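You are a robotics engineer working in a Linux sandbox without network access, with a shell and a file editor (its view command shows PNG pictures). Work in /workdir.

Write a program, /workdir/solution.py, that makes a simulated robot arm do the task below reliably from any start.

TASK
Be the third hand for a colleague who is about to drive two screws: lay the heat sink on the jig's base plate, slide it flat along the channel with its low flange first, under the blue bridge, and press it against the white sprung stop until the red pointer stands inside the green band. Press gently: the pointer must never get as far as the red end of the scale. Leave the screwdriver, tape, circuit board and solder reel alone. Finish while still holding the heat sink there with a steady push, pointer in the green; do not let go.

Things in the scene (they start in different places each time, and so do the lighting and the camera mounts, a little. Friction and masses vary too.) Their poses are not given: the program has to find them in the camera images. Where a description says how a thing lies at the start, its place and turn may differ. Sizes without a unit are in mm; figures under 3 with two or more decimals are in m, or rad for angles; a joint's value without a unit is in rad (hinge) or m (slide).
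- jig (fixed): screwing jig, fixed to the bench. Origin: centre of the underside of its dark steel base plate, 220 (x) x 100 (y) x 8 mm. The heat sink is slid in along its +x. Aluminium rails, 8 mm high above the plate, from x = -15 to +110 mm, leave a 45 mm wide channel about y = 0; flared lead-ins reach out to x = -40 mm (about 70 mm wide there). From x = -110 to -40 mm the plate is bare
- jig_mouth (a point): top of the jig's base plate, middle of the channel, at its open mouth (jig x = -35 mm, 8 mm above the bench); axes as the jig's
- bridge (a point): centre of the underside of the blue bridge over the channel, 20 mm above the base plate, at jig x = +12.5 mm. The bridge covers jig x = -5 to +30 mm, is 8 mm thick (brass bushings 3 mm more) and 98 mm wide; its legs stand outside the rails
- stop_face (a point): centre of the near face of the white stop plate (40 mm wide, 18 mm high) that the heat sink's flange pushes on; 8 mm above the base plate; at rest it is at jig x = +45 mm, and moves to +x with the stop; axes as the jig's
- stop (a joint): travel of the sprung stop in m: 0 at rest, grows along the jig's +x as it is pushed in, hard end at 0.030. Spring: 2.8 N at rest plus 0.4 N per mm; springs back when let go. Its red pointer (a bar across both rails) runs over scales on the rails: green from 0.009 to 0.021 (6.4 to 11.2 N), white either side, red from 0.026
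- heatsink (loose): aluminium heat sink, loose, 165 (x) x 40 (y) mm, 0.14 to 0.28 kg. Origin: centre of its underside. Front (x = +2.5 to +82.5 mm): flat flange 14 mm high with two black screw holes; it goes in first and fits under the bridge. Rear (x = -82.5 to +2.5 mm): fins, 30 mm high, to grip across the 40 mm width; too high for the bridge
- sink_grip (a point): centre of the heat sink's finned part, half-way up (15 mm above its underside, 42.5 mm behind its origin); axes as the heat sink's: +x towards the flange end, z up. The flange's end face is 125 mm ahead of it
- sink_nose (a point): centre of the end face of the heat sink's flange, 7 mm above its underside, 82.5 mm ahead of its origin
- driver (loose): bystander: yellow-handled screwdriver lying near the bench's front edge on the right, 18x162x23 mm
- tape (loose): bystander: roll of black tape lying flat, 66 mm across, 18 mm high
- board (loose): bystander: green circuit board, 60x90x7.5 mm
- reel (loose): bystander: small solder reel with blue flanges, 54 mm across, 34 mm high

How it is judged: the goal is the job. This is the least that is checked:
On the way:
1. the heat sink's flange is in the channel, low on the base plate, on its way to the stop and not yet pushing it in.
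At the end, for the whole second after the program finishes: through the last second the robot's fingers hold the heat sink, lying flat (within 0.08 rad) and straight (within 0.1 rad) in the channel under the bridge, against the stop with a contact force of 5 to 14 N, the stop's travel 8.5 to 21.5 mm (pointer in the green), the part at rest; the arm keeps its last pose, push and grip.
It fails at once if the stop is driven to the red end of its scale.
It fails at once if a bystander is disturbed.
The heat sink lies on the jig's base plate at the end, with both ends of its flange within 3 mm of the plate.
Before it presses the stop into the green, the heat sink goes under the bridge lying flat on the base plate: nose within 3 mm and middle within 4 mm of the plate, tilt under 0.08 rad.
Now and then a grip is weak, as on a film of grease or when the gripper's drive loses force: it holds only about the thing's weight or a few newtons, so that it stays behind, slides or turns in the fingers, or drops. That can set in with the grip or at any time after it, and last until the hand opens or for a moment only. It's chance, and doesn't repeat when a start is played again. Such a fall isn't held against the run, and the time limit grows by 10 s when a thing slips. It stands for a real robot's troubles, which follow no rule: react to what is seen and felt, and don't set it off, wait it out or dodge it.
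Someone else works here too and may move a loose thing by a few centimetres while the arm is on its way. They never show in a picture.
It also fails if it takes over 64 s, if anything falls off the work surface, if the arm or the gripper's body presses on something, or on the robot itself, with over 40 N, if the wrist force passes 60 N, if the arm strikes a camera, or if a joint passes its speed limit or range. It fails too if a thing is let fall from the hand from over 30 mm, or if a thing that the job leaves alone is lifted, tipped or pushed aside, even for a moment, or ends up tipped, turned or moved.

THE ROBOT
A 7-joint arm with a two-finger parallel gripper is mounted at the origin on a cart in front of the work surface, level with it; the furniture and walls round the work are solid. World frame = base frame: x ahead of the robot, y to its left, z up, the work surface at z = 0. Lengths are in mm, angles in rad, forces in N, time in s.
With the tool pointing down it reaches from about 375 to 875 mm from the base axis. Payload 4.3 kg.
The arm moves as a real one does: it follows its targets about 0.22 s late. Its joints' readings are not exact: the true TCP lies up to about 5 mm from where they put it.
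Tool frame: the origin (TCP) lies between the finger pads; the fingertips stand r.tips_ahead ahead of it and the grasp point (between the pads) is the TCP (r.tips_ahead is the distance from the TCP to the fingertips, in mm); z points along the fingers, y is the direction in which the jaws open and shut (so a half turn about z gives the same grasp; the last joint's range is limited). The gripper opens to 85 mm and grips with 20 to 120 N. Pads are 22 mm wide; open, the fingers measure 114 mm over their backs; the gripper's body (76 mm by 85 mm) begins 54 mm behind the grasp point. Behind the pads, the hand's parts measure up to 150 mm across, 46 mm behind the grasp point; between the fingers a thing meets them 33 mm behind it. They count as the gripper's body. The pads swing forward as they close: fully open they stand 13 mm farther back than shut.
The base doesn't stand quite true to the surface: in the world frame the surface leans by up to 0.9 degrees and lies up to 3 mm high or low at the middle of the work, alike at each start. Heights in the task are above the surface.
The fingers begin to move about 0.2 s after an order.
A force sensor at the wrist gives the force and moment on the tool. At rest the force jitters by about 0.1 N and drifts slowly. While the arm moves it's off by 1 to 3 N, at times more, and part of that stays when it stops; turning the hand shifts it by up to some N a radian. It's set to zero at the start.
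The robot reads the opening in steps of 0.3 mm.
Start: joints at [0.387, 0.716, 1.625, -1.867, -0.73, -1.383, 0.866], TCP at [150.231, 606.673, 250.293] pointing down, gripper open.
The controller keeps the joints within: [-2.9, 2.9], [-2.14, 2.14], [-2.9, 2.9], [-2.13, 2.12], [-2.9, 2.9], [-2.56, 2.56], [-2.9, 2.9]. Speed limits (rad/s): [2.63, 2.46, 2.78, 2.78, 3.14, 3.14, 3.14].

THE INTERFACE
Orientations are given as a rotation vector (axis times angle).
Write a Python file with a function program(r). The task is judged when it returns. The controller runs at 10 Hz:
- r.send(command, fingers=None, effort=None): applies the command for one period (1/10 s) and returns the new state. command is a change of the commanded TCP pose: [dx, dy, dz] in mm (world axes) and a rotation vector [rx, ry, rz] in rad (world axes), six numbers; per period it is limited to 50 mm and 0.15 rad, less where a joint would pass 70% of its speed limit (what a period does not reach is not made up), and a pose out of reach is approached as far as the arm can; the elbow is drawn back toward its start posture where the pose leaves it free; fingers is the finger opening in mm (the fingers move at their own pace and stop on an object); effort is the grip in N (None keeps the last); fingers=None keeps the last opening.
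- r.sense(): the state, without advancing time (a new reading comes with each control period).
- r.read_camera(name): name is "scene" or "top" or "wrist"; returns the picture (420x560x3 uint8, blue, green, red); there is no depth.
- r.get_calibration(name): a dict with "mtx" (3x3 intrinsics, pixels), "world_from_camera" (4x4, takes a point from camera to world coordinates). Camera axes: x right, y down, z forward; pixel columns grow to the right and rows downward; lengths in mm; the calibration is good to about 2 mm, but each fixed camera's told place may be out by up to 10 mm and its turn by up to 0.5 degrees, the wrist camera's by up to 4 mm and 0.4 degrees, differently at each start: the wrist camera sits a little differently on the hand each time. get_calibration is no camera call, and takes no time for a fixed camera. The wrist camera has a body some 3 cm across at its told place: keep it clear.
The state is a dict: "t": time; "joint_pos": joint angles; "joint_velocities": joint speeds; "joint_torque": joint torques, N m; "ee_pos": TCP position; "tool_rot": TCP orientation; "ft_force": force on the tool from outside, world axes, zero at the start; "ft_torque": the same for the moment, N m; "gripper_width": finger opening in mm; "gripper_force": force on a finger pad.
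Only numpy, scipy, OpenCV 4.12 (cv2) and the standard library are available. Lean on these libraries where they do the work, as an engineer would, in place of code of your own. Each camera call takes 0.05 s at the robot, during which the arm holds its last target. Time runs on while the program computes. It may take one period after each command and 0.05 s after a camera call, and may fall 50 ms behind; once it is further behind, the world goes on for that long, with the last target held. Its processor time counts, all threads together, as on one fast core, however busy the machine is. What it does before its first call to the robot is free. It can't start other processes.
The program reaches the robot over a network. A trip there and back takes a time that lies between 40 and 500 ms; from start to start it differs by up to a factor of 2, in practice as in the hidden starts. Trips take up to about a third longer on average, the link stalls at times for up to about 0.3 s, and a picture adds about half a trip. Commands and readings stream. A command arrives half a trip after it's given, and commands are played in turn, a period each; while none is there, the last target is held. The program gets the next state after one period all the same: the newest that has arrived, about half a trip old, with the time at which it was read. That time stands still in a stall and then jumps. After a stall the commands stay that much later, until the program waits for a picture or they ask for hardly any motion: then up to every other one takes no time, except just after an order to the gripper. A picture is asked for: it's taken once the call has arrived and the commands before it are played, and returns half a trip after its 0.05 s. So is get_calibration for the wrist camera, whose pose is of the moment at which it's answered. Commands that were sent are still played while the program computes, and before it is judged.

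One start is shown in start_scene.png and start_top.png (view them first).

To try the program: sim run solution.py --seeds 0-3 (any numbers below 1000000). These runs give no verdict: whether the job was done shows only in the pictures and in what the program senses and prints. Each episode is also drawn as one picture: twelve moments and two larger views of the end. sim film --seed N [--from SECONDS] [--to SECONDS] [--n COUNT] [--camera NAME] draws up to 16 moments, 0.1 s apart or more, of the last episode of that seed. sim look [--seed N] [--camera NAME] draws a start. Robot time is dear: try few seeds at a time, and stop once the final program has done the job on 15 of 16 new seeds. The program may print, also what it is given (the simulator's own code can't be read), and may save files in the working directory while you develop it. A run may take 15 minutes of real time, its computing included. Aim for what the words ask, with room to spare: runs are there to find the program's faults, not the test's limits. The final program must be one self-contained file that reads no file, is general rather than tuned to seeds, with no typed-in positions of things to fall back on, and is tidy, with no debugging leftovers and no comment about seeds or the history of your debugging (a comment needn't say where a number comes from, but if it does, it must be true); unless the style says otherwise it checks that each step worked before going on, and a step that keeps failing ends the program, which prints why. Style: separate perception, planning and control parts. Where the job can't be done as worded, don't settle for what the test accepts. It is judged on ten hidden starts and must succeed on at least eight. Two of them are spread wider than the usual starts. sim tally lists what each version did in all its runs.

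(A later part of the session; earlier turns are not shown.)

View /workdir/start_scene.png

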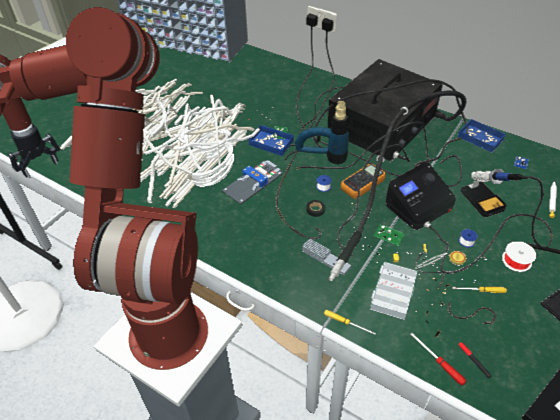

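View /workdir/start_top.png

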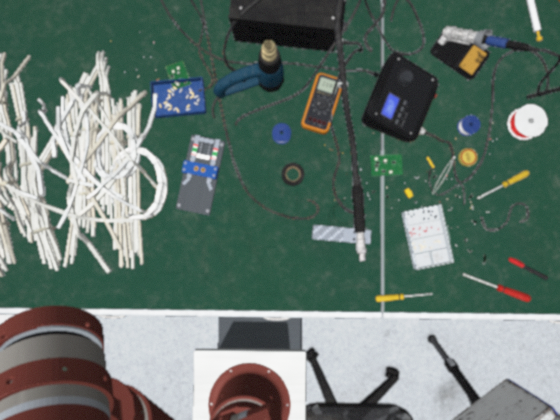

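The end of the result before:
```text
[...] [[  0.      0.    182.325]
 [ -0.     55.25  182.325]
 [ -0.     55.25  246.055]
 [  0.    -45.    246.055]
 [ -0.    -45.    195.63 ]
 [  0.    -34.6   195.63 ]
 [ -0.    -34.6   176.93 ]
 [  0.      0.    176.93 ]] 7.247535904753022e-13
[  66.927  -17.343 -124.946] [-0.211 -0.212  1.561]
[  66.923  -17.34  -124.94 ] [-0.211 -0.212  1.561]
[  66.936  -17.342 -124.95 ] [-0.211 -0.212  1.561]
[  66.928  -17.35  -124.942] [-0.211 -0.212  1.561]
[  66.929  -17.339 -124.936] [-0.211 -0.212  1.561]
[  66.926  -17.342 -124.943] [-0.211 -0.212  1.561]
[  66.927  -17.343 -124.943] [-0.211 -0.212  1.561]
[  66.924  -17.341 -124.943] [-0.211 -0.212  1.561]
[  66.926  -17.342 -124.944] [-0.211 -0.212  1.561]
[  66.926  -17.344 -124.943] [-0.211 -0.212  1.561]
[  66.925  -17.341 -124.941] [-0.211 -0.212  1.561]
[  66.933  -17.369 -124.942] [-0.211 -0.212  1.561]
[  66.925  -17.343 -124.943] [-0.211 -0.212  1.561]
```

```bash
cd /workdir; cat > p_head.py <<'E'
"""Slide the heat sink into the screwing jig and hold it against the sprung stop.

The file has four parts: perception (pictures to poses), planning (poses to hand
targets), control (hand targets to commands) and the job, which strings them together
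and checks each step. Lengths are in mm; poses are 4x4 matrices.
"""
import cv2
import numpy as np
from scipy.optimize import least_squares
from scipy.spatial.transform import Rotation

# The jig, in its own frame.
PLATE_HALF = (110.0, 50.0)
PLATE_TOP = 8.0
BRIDGE_X = (-5.0, 30.0)
BRIDGE_HALF_WIDTH = 49.0
BRIDGE_TOP = 36.0
RAIL_TOP = 16.0
STOP_X = 45.0
GREEN_MIDDLE = 15.0

# The heat sink, in its own frame.
NOSE_X = 82.5
FINS_FRONT = 2.5
SINK_HALF_WIDTH = 20.0
FLANGE_TOP = 14.0
FINS_TOP = 30.0


class StepFailed(Exception):
    """A step did not have the effect it should have had."""


def pose(x=0.0, y=0.0, z=0.0, turn=(0.0, 0.0, 0.0)):
    matrix = np.eye(4)
    matrix[:3, :3] = Rotation.from_rotvec(turn).as_matrix()
    matrix[:3, 3] = x, y, z
    return matrix


def flat_pose(x, y, z, yaw):
    return pose(x, y, z, (0.0, 0.0, yaw))


def apply(matrix, points):
    return np.asarray(points, float) @ matrix[:3, :3].T + matrix[:3, 3]


def relative(frame, matrix):
    return np.linalg.inv(frame) @ matrix


def turn_of(matrix):
    return Rotation.from_matrix(matrix[:3, :3]).as_rotvec()


def yaw_of(matrix):
    return np.arctan2(matrix[1, 0], matrix[0, 0])


def wrap(angle):
    return (angle + np.pi) % (2 * np.pi) - np.pi


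E
cat > rect.py <<'E'
exec(open('p_head.py').read())
import pickle
l,p=pickle.load(open('d/p1.pkl','rb'))
a=cv2.resize(p[4][1][10:370,220:440],None,fx=4,fy=4,interpolation=cv2.INTER_CUBIC)
b=cv2.resize(p[7][1][10:370,250:370],None,fx=4,fy=4,interpolation=cv2.INTER_CUBIC)
c=cv2.resize(p[10][1][10:370,250:380],None,fx=4,fy=4,interpolation=cv2.INTER_CUBIC)
cv2.imwrite('z.png',np.hstack([a,b,c]))
E
python3 rect.py
```

View /workdir/z.png

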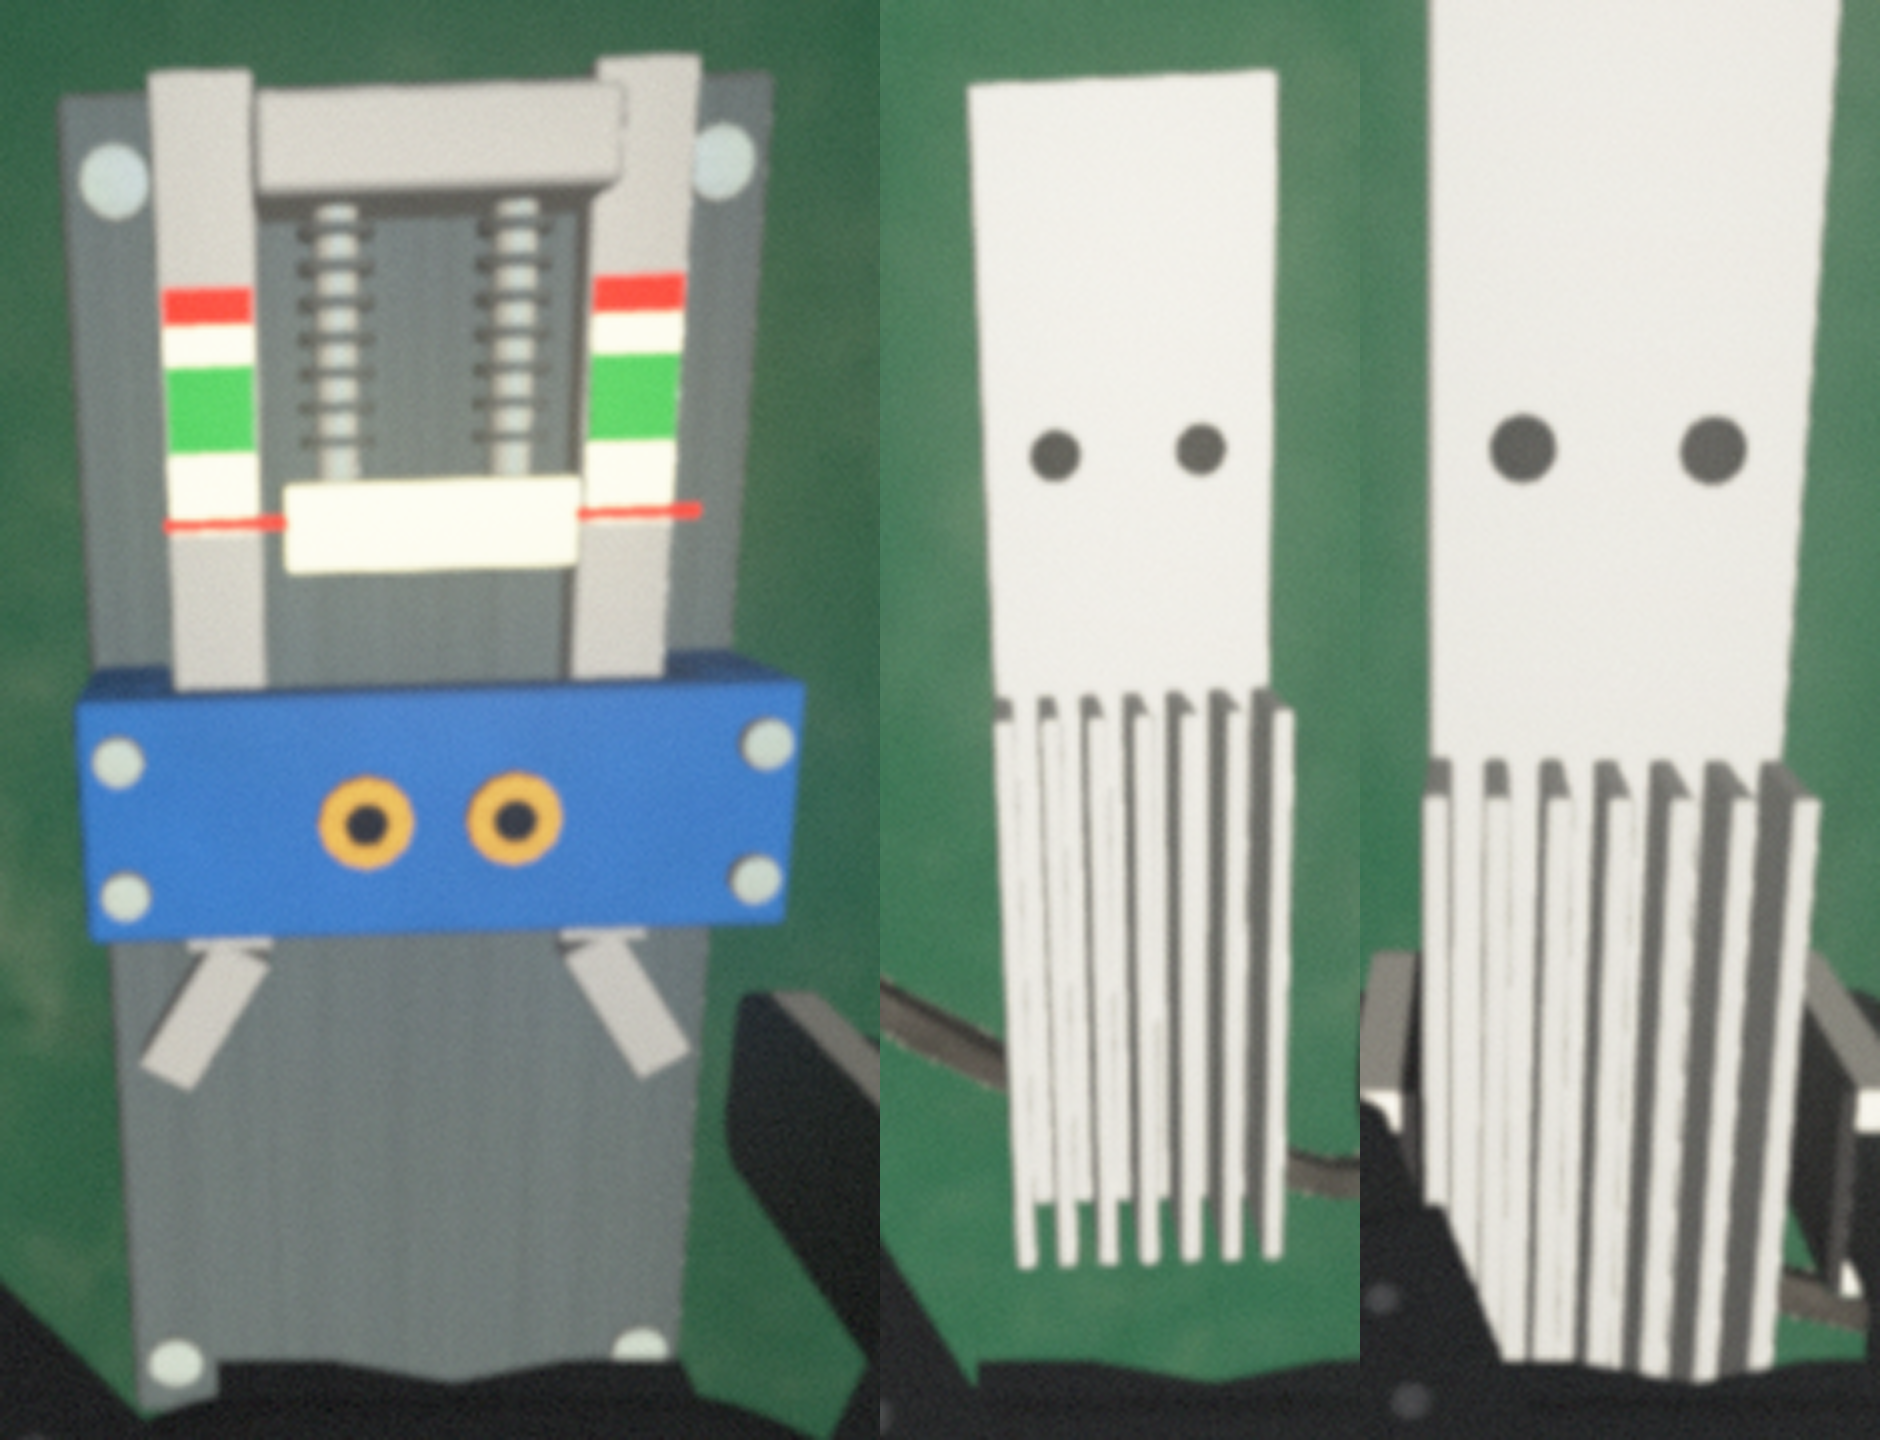

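```bash
cd /workdir; cat > p_see.py <<'E'
# ------------------------------------------------------------------------ perception

LIGHT, NOT_GREEN, BLUE, RED = range(4)


class View:
    """A picture as four colour cues, with the geometry of the camera that took it."""

    def __init__(self, picture, intrinsics, camera):
        self.intrinsics, self.camera = intrinsics, camera
        b, g, r = cv2.split(cv2.GaussianBlur(picture.astype(np.float32), (0, 0), 0.7))
        value = np.maximum(np.maximum(b, g), r) + 10.0
        self.cues = cv2.merge([r / 255.0, (np.maximum(r, b) - g) / value,
                               (b - np.maximum(r, g)) / value, (r - np.maximum(g, b)) / value])

    def project(self, points):
        rays = apply(np.linalg.inv(self.camera), points) @ self.intrinsics.T
        return rays[..., :2] / np.maximum(rays[..., 2:], 1.0)

    def contains(self, pixels, margin=3.0):
        size = np.array(self.cues.shape[1::-1])
        return np.all((pixels >= margin) & (pixels <= size - 1 - margin), axis=-1)

    def sample(self, pixels):
        return cv2.remap(self.cues, pixels.astype(np.float32), None, cv2.INTER_LINEAR,
                         borderMode=cv2.BORDER_REPLICATE)

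    def plan_view(self, frame, xs, ys, z):
        """The cues on a level grid in a frame, indexed [x, y], and where they are in sight."""
        pixels = self.project(apply(frame, np.stack(np.meshgrid(xs, ys, z, indexing="ij"), -1)))
        return self.sample(pixels[:, :, 0]), self.contains(pixels[:, :, 0], 0.0)


class EdgeModel:
    """Points on a thing's edges. At each, one cue falls along the outward normal."""

    def __init__(self, *parts):
        rows = np.vstack(parts)
        self.points, self.normals = rows[:, :3], rows[:, 3:6]
        self.cue, self.wall, self.fine = rows[:, 6].astype(int), rows[:, 7], rows[:, 8] > 0

    @staticmethod
    def line(start, end, z, normal, cue, count, wall=0.0, fine=False):
        """A straight edge; `wall` is the height of a like-coloured side face below it."""
        return [[x, y, z, *normal, 0.0, cue, wall, fine] for x, y in np.linspace(start, end, count)]

    @staticmethod
    def disc(x, y, z, radius, dark=False):
        sign = -1.0 if dark else 1.0
        angles = np.arange(12) * np.pi / 6
        return [[x + radius * c, y + radius * s, z, sign * c, sign * s, 0.0, LIGHT, 0.0, True]
                for c, s in zip(np.cos(angles), np.sin(angles))]


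def jig_model():
    line, disc = EdgeModel.line, EdgeModel.disc
    (length, width), (near, far) = PLATE_HALF, BRIDGE_X
    parts = [line((-length, -46), (-length, 46), PLATE_TOP, (-1, 0), NOT_GREEN, 20, PLATE_TOP),
             line((near, -34), (near, 34), BRIDGE_TOP, (-1, 0), BLUE, 20, 8.0),
             line((far, -34), (far, 34), BRIDGE_TOP, (1, 0), BLUE, 20, 8.0)]
    for s in (-1, 1):
        side, end = s * width, s * BRIDGE_HALF_WIDTH
        parts += [line((-106, side), (-20, side), PLATE_TOP, (0, s), NOT_GREEN, 24, PLATE_TOP),
                  line((48, side), (106, side), PLATE_TOP, (0, s), NOT_GREEN, 14, PLATE_TOP),
                  line((near + 3, end), (far - 3, end), BRIDGE_TOP, (0, s), BLUE, 10, 28.0),
                  disc(12.5, s * 10.0, BRIDGE_TOP + 3.0, 6.2)]
        parts += [disc(x, s * 43.5, BRIDGE_TOP + 1.5, 3.4) for x in (2.5, 22.5)]
        parts += [disc(x, s * 42.0, PLATE_TOP + 1.0, 4.8) for x in (-100.0, 100.0)]
    return EdgeModel(*parts)


def sink_model():
    line, disc = EdgeModel.line, EdgeModel.disc
    fin = 18.7  # centre line of the outermost of the seven fins
    parts = [line((NOSE_X, -17), (NOSE_X, 17), FLANGE_TOP, (1, 0), LIGHT, 14),
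             line((-NOSE_X, -fin), (-NOSE_X, fin), FINS_TOP, (-1, 0), LIGHT, 7),
             line((FINS_FRONT, -fin), (FINS_FRONT, fin), FINS_TOP, (1, 0), LIGHT, 7, fine=True)]
    for s in (-1, 1):
        side = s * SINK_HALF_WIDTH
        parts += [line((10, side), (80, side), FLANGE_TOP, (0, s), LIGHT, 24),
                  line((-80, side), (0, side), FINS_TOP, (0, s), LIGHT, 24),
                  disc(35.0, s * 10.0, FLANGE_TOP, 3.6, dark=True)]
    return EdgeModel(*parts)


JIG, SINK = jig_model(), sink_model()


def find_edges(view, model, placed, reach, use):
    """Look for the model's edges within `reach` pixels.

    Returns the model points, the edge pixels, the normals in the picture, which points
    are in sight and for which an edge was found.
    """
    eye = apply(np.linalg.inv(placed), view.camera[:3, 3])
    points = model.points.copy()
    points[:, 2] -= model.wall * (np.sum((eye - points) * model.normals, axis=1) > 0)
    pixels = view.project(apply(placed, points))
    along = view.project(apply(placed, points + np.cross([0, 0, 1], model.normals))) - pixels
    across = along[:, ::-1] * [-1, 1] / np.linalg.norm(along, axis=1, keepdims=True)
    steps = np.arange(-reach - 1.5, reach + 1.6, 0.5)
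    rows = np.arange(len(points))
    profiles = view.sample(pixels[:, None] + steps[:, None] * across[:, None])[rows, :, model.cue]
    fall = profiles[:, :-4] - profiles[:, 4:]
    peak = np.argmax(fall[:, 1:-1], axis=1) + 1
    before, top, after = (fall[rows, peak + k] for k in (-1, 0, 1))
    shift = steps[peak + 2] + 0.25 * (after - before) / np.maximum(2 * top - before - after, 1e-6)
    in_sight = use & view.contains(pixels)
    found = in_sight & (top > 0.04) & (top >= before) & (top >= after)
    return points, pixels + shift[:, None] * across, across, in_sight, found


def fit_model(view, model, guess, spread, reaches=(12, 6, 3, 2), use=True):
    """Fit a model to the picture's edges.

    `spread` says how far the guess may be out along and about its own axes. Returns the
    pose and the share of the edge points in sight that agree with it.
    """
    spread, change = np.array(spread, float), np.zeros(6)

    def placed(values):
        return guess @ pose(*values[:3] * spread[:3], values[3:] * spread[3:])

    def misses(values):
        return np.sum((view.project(apply(placed(values), points)) - edges) * across, axis=1)

    for reach in reaches:
        points, edges, across, in_sight, found = find_edges(
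            view, model, placed(change), reach, use & (~model.fine | (reach <= 6)))
        if found.sum() < 20:
            return guess, 0.0
        change = least_squares(lambda v: np.r_[misses(v)[found] * 4.0 / reach, np.tile(v / 4.0, 16)],
                               change, loss="cauchy", max_nfev=12, ftol=1e-4).x
    return placed(change), np.sum(found & (np.abs(misses(change)) < 1.0)) / in_sight.sum()


def patch(x, y, x_range, half_width):
    """Soft-edged cover of a rectangle."""
    depth = np.minimum(np.minimum(x - x_range[0], x_range[1] - x), half_width - np.abs(y))
    return np.clip(0.5 + depth / 3.0, 0.0, 1.0)


def contrast(inner, outer):
    return inner / inner.sum() - outer / outer.sum()


def framed(x, y, x_range, half_width, border=12.0):
    """Kernel that compares a rectangle with the border round it."""
    inner = patch(x, y, x_range, half_width)
    outer = patch(x, y, (x_range[0] - border, x_range[1] + border), half_width + border)
    return contrast(inner, outer - inner)


# Coarse looks of the things, in layers: cue, its clipping range above the bench's own
# level, height above the bench, kernel.
JIG_LOOK = (
    (BLUE, 0.7, BRIDGE_TOP, lambda x, y: framed(x, y, BRIDGE_X, BRIDGE_HALF_WIDTH)),
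    (NOT_GREEN, 0.2, PLATE_TOP, lambda x, y: framed(x, y, (-110, 110), PLATE_HALF[1])),
    (LIGHT, 0.7, RAIL_TOP, lambda x, y: contrast(patch(x, y, (40, 110), 35), patch(x, y, (-110, -45), 35))))
SINK_LOOK = (
    (LIGHT, 0.4, 22.0, lambda x, y: framed(x, y, (-NOSE_X, NOSE_X), SINK_HALF_WIDTH)),
    (NOT_GREEN, 0.2, 22.0, lambda x, y: 0.5 * framed(x, y, (-NOSE_X, NOSE_X), SINK_HALF_WIDTH)))


def search(view, look, centre, half_size, cell=3.0):
    """The best match of a coarse look lying on the bench near `centre`: pose and score."""
    offsets = np.arange(-44, 45) * cell
    pad = len(offsets) // 2
    xs, ys = (c + np.arange(-h - offsets[-1], h + offsets[-1] + 1, cell) for c, h in zip(centre, half_size))
    maps = []
    for cue, span, height, _ in look:
        cues, in_sight = view.plan_view(np.eye(4), xs, ys, height)
        green = in_sight & (cues[..., NOT_GREEN] < -0.1)
        if not green.any():
            return np.eye(4), 0.0
        level = np.clip((cues[..., cue] - np.median(cues[green][:, cue])) / span, 0.0, 1.0)
        maps.append((level * in_sight).astype(np.float32))
    u, v = np.meshgrid(offsets, offsets, indexing="ij")
    matches = []
    for yaw in np.radians(np.arange(-180, 180, 6)):
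        x, y = np.cos(yaw) * u + np.sin(yaw) * v, np.cos(yaw) * v - np.sin(yaw) * u
        scores = sum(cv2.matchTemplate(level, layer[3](x, y).astype(np.float32), cv2.TM_CCORR)
                     for level, layer in zip(maps, look))
        _, score, _, (column, row) = cv2.minMaxLoc(scores)
        matches.append((score, xs[row + pad], ys[column + pad], yaw))
    score, x, y, yaw = max(matches)
    return flat_pose(x, y, 0.0, yaw), score


E
cat > t1.py <<'E'
exec(open('p_head.py').read()+open('p_see.py').read())
import pickle,time
cv2.setNumThreads(1)
np.set_printoptions(precision=3,suppress=True,linewidth=170)
l,p=pickle.load(open('d/p1.pkl','rb'))
V=lambda k,im=None:View(p[k][1] if im is None else im,p[k][2]['mtx'],p[k][2]['world_from_camera'])
def sh(n,T,q):print(n,T[:3,3],Rotation.from_matrix(T[:3,:3]).as_euler('ZYX'),'n',T[:2,2],round(q,2))
for f in ['start_top.png']+[f'pics/look_{i}.png' for i in [1,2,3,4,5,6]+list(range(9,33))]:
    v=V(0,cv2.imread(f));t=time.process_time()
    j,a=search(v,JIG_LOOK,(570,0),(250,380));s,b=search(v,SINK_LOOK,(570,0),(250,380))
    print(f,j[:2,3],round(yaw_of(j),2),round(a,2),s[:2,3],round(yaw_of(s),2),round(b,2),round(time.process_time()-t,2))
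v=V(0);j,a=search(v,JIG_LOOK,(570,0),(250,380));s,b=search(v,SINK_LOOK,(570,0),(250,380))
def discs(v,M,T):
    pts,e,ac,ins,f=find_edges(v,M,T,3,True)
    idx=np.where(M.fine)[0]
    if M is SINK: idx=idx[7:]
    for g in idx.reshape(-1,12):
        if f[g].sum()<11: continue
        C=relative(T,v.camera);d=np.c_[e[g],np.ones(12)]@np.linalg.inv(v.intrinsics).T@C[:3,:3].T
        P=C[:3,3]+d*((pts[g,2]-C[2,3])/d[:,2])[:,None];print('    ',pts[g].mean(0),P.mean(0)-pts[g].mean(0),np.linalg.norm(P-P.mean(0),axis=1).mean().round(2))
for k in (3,4):
    v=V(k);t=time.process_time();g,a=search(v,JIG_LOOK,j[:2,3],(45,45));sh('c',g,a);T,q=fit_model(v,JIG,g,(10,10,8,.03,.03,.1));sh(k,T,q);print(time.process_time()-t);discs(v,JIG,T)
for k in (5,12,13):
    sh(k,*fit_model(V(k),JIG,T,(5,5,5,.01,.01,.03)))
for k in (5,6,7,8):
    v=V(k);g,a=search(v,SINK_LOOK,s[:2,3],(80,80));sh('c',g,a)
    for f in (0,np.pi):
        T,q=fit_model(v,SINK,g@flat_pose(0,0,0,f),(10,10,8,.02,.03,.1));sh(k,T,q);discs(v,SINK,T)
for k in (9,10,11,12,13,14):
    v=V(k);H=pose(*p[k][3]['ee_pos'],p[k][3]['tool_rot'])@pose(turn=(np.pi,0,0))
    T,q=fit_model(v,SINK,H@pose(29,0,-28),(10,10,8,.01,.05,.03),use=SINK.points[:,0]>-15);sh(k,relative(H,T),q)
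E
python3 t1.py
```

```text
start_top.png [635. 145.] -0.21 1.51 [ 461. -248.] 1.47 1.05 0.28
pics/look_1.png [626.  13.] -0.31 1.45 [ 479. -215.] 1.47 1.05 0.27
pics/look_2.png [569. 121.] 0.31 1.5 [596. -86.] 0.31 1.11 0.27
pics/look_3.png [605.  97.] -0.21 1.62 [440. -41.] 0.94 1.17 0.27
pics/look_4.png [542. 121.] 0.1 1.62 [ 434. -257.] 0.52 1.05 0.27
pics/look_5.png [620.  40.] -0.21 1.61 [ 413. -149.] 0.63 1.0 0.27
pics/look_6.png [614. 127.] 0.31 1.67 [545. -92.] 2.83 1.03 0.27
pics/look_9.png [581. 139.] 0.0 1.5 [ 407. -209.] 3.04 1.06 0.27
pics/look_10.png [566. 202.] -0.1 1.58 [ 485. -158.] 0.21 1.01 0.27
pics/look_11.png [620. 118.] -0.1 1.7 [584. -86.] 0.84 1.11 0.27
pics/look_12.png [578.  82.] 0.1 1.62 [ 416. -155.] 0.94 1.04 0.27
pics/look_13.png [596.  61.] -0.21 1.53 [ 446. -242.] 0.94 1.06 0.27
pics/look_14.png [503. 133.] 0.0 1.45 [566. -68.] 2.09 1.13 0.27
pics/look_15.png [518. 163.] -0.21 1.64 [410. -92.] 0.73 1.11 0.27
pics/look_16.png [617.  19.] -0.1 1.54 [ 581. -212.] 0.94 1.01 0.27
pics/look_17.png [545. 160.] 0.21 1.59 [590. -89.] 0.21 1.11 0.27
pics/look_18.png [533.  58.] -0.21 1.53 [ 572. -245.] 0.94 0.9 0.27
pics/look_19.png [629.  64.] -0.1 1.65 [ 596. -179.] 1.15 1.05 0.27
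pics/look_20.png [542.  16.] 0.0 1.56 [ 563. -203.] 0.0 1.1 0.28
pics/look_21.png [566. 130.] -0.21 1.6 [ 557. -143.] 2.51 1.14 0.28
pics/look_22.png [527. 208.] -0.21 1.43 [ 509. -116.] 0.84 1.05 0.29
pics/look_23.png [521. 163.] 0.0 1.44 [ 455. -233.] 1.05 0.96 0.28
pics/look_24.png [554. 166.] -0.21 1.49 [ 464. -167.] 1.26 1.07 0.29
pics/look_25.png [560.  16.] 0.0 1.61 [ 584. -182.] 0.84 1.01 0.28
pics/look_26.png [560. 232.] -0.21 1.31 [575. -20.] 2.72 1.12 0.28
pics/look_27.png [572. 166.] 0.0 1.65 [497. -59.] 0.42 0.98 0.28
pics/look_28.png [596. 160.] -0.1 1.45 [ 557. -218.] 2.72 1.01 0.28
pics/look_29.png [506. 106.] 0.1 1.64 [ 452. -149.] 2.2 1.01 0.28
pics/look_30.png [578.  -5.] -0.1 1.62 [ 428. -122.] 1.88 1.13 0.28
pics/look_31.png [542. 196.] -0.21 1.58 [548. -38.] 1.15 1.08 0.28
pics/look_32.png [563.  97.] -0.1 1.62 [581. -62.] 2.62 1.15 0.28
c [569. 115.   0.] [0.314 0.    0.   ] n [0. 0.] 1.56
3 [568.24  115.602   0.909] [ 0.29  -0.001  0.006] n [ 0.001 -0.006] 0.88
0.1616877979999991
     [ 12.5 -10.   39. ] [0.102 0.036 0.   ] 6.51
     [  2.5 -43.5  37.5] [ 0.118 -0.104  0.   ] 3.37
     [ 22.5 -43.5  37.5] [-0.248 -0.115  0.   ] 3.35
     [-100.  -42.    9.] [ 0.593 -0.273 -0.   ] 4.82
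     [12.5 10.  39. ] [0.127 0.069 0.   ] 6.5
     [ 2.5 43.5 37.5] [ 0.187 -0.068  0.   ] 3.45
     [22.5 43.5 37.5] [-0.229 -0.085  0.   ] 3.4
     [-100.   42.    9.] [0.729 0.104 0.   ] 4.83
     [100.  42.   9.] [-0.666  0.173 -0.   ] 4.59
c [569. 115.   0.] [0.314 0.    0.   ] n [0. 0.] 1.42
4 [569.859 115.937   1.068] [ 0.289 -0.005  0.002] n [-0.004 -0.003] 0.71
0.16010240900000028
     [ 12.5 -10.   39. ] [ 0.22  -0.042  0.   ] 6.53
     [  2.5 -43.5  37.5] [ 0.071 -0.34   0.   ] 3.4
     [ 22.5 -43.5  37.5] [-0.273 -0.357  0.   ] 3.39
     [12.5 10.  39. ] [0.228 0.006 0.   ] 6.55
     [ 2.5 43.5 37.5] [ 0.11  -0.055  0.   ] 3.44
     [22.5 43.5 37.5] [-0.221 -0.068  0.   ] 3.44
     [-100.   42.    9.] [0.351 0.145 0.   ] 4.84
     [100.  42.   9.] [-0.447  0.177 -0.   ] 4.7
5 [569.688 118.74    0.274] [ 0.293  0.007 -0.008] n [0.004 0.01 ] 0.83
12 [570.815 115.9     2.213] [ 0.291 -0.013  0.013] n [-0.008 -0.016] 0.57
13 [572.678 117.024   0.802] [0.29  0.    0.002] n [ 0.001 -0.002] 0.72
c [600. -91.   0.] [0.314 0.    0.   ] n [0. 0.] 1.09
5 [600.624 -91.561   4.053] [ 0.278  0.001 -0.005] n [-0.001  0.005] 0.93
     [ 35. -10.  14.] [ 0.407 -0.016  0.   ] 3.05
     [35. 10. 14.] [0.451 0.003 0.   ] 3.1
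5 [596.683 -92.748   2.907] [-2.866 -0.257  0.009] n [0.242 0.078] 0.64
c [606. -94.   0.] [0.209 0.    0.   ] n [0. 0.] 1.07
6 [608.42  -95.709   6.011] [ 0.279  0.008 -0.001] n [0.008 0.003] 0.84
     [ 35. -10.  14.] [0.337 0.134 0.   ] 3.01
     [35. 10. 14.] [0.334 0.14  0.   ] 2.98
6 [602.682 -91.742   4.258] [-2.841 -0.207 -0.243] n [ 0.262 -0.17 ] 0.61
c [600. -94.   0.] [0.314 0.    0.   ] n [0. 0.] 1.07
7 [601.434 -92.284   3.978] [0.275 0.012 0.001] n [0.012 0.003] 0.9
     [ 35. -10.  14.] [ 0.288 -0.061  0.   ] 3.32
     [35. 10. 14.] [0.295 0.053 0.   ] 3.32
7 [600.303 -92.291  -9.642] [-2.869 -0.047 -0.004] n [0.046 0.008] 0.72
c [600. -94.   0.] [0.314 0.    0.   ] n [0. 0.] 1.0
8 [602.281 -92.506   3.619] [ 0.275  0.008 -0.003] n [0.007 0.005] 0.83
     [ 35. -10.  14.] [-0.01  -0.082  0.   ] 3.5
     [35. 10. 14.] [-0.012  0.035  0.   ] 3.45
8 [599.082 -92.646  -6.817] [-2.868 -0.088 -0.021] n [0.09  0.003] 0.57
9 [ 31.466   3.171 -24.337] [-0.012  0.006  0.   ] n [ 0.006 -0.   ] 0.92
10 [ 31.389   3.195 -24.504] [-0.011  0.01   0.   ] n [ 0.01  -0.001] 0.92
11 [ 31.427   3.242 -24.832] [-0.011  0.008  0.001] n [ 0.008 -0.002] 0.92
12 [ 31.47    3.041 -25.664] [-0.009  0.004  0.001] n [ 0.004 -0.001] 0.78
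13 [ 31.11    3.266 -25.004] [-0.016  0.033  0.002] n [ 0.033 -0.002] 0.9
14 [ 31.403   3.266 -24.762] [-0.011  0.01   0.003] n [ 0.01  -0.003] 0.92
```

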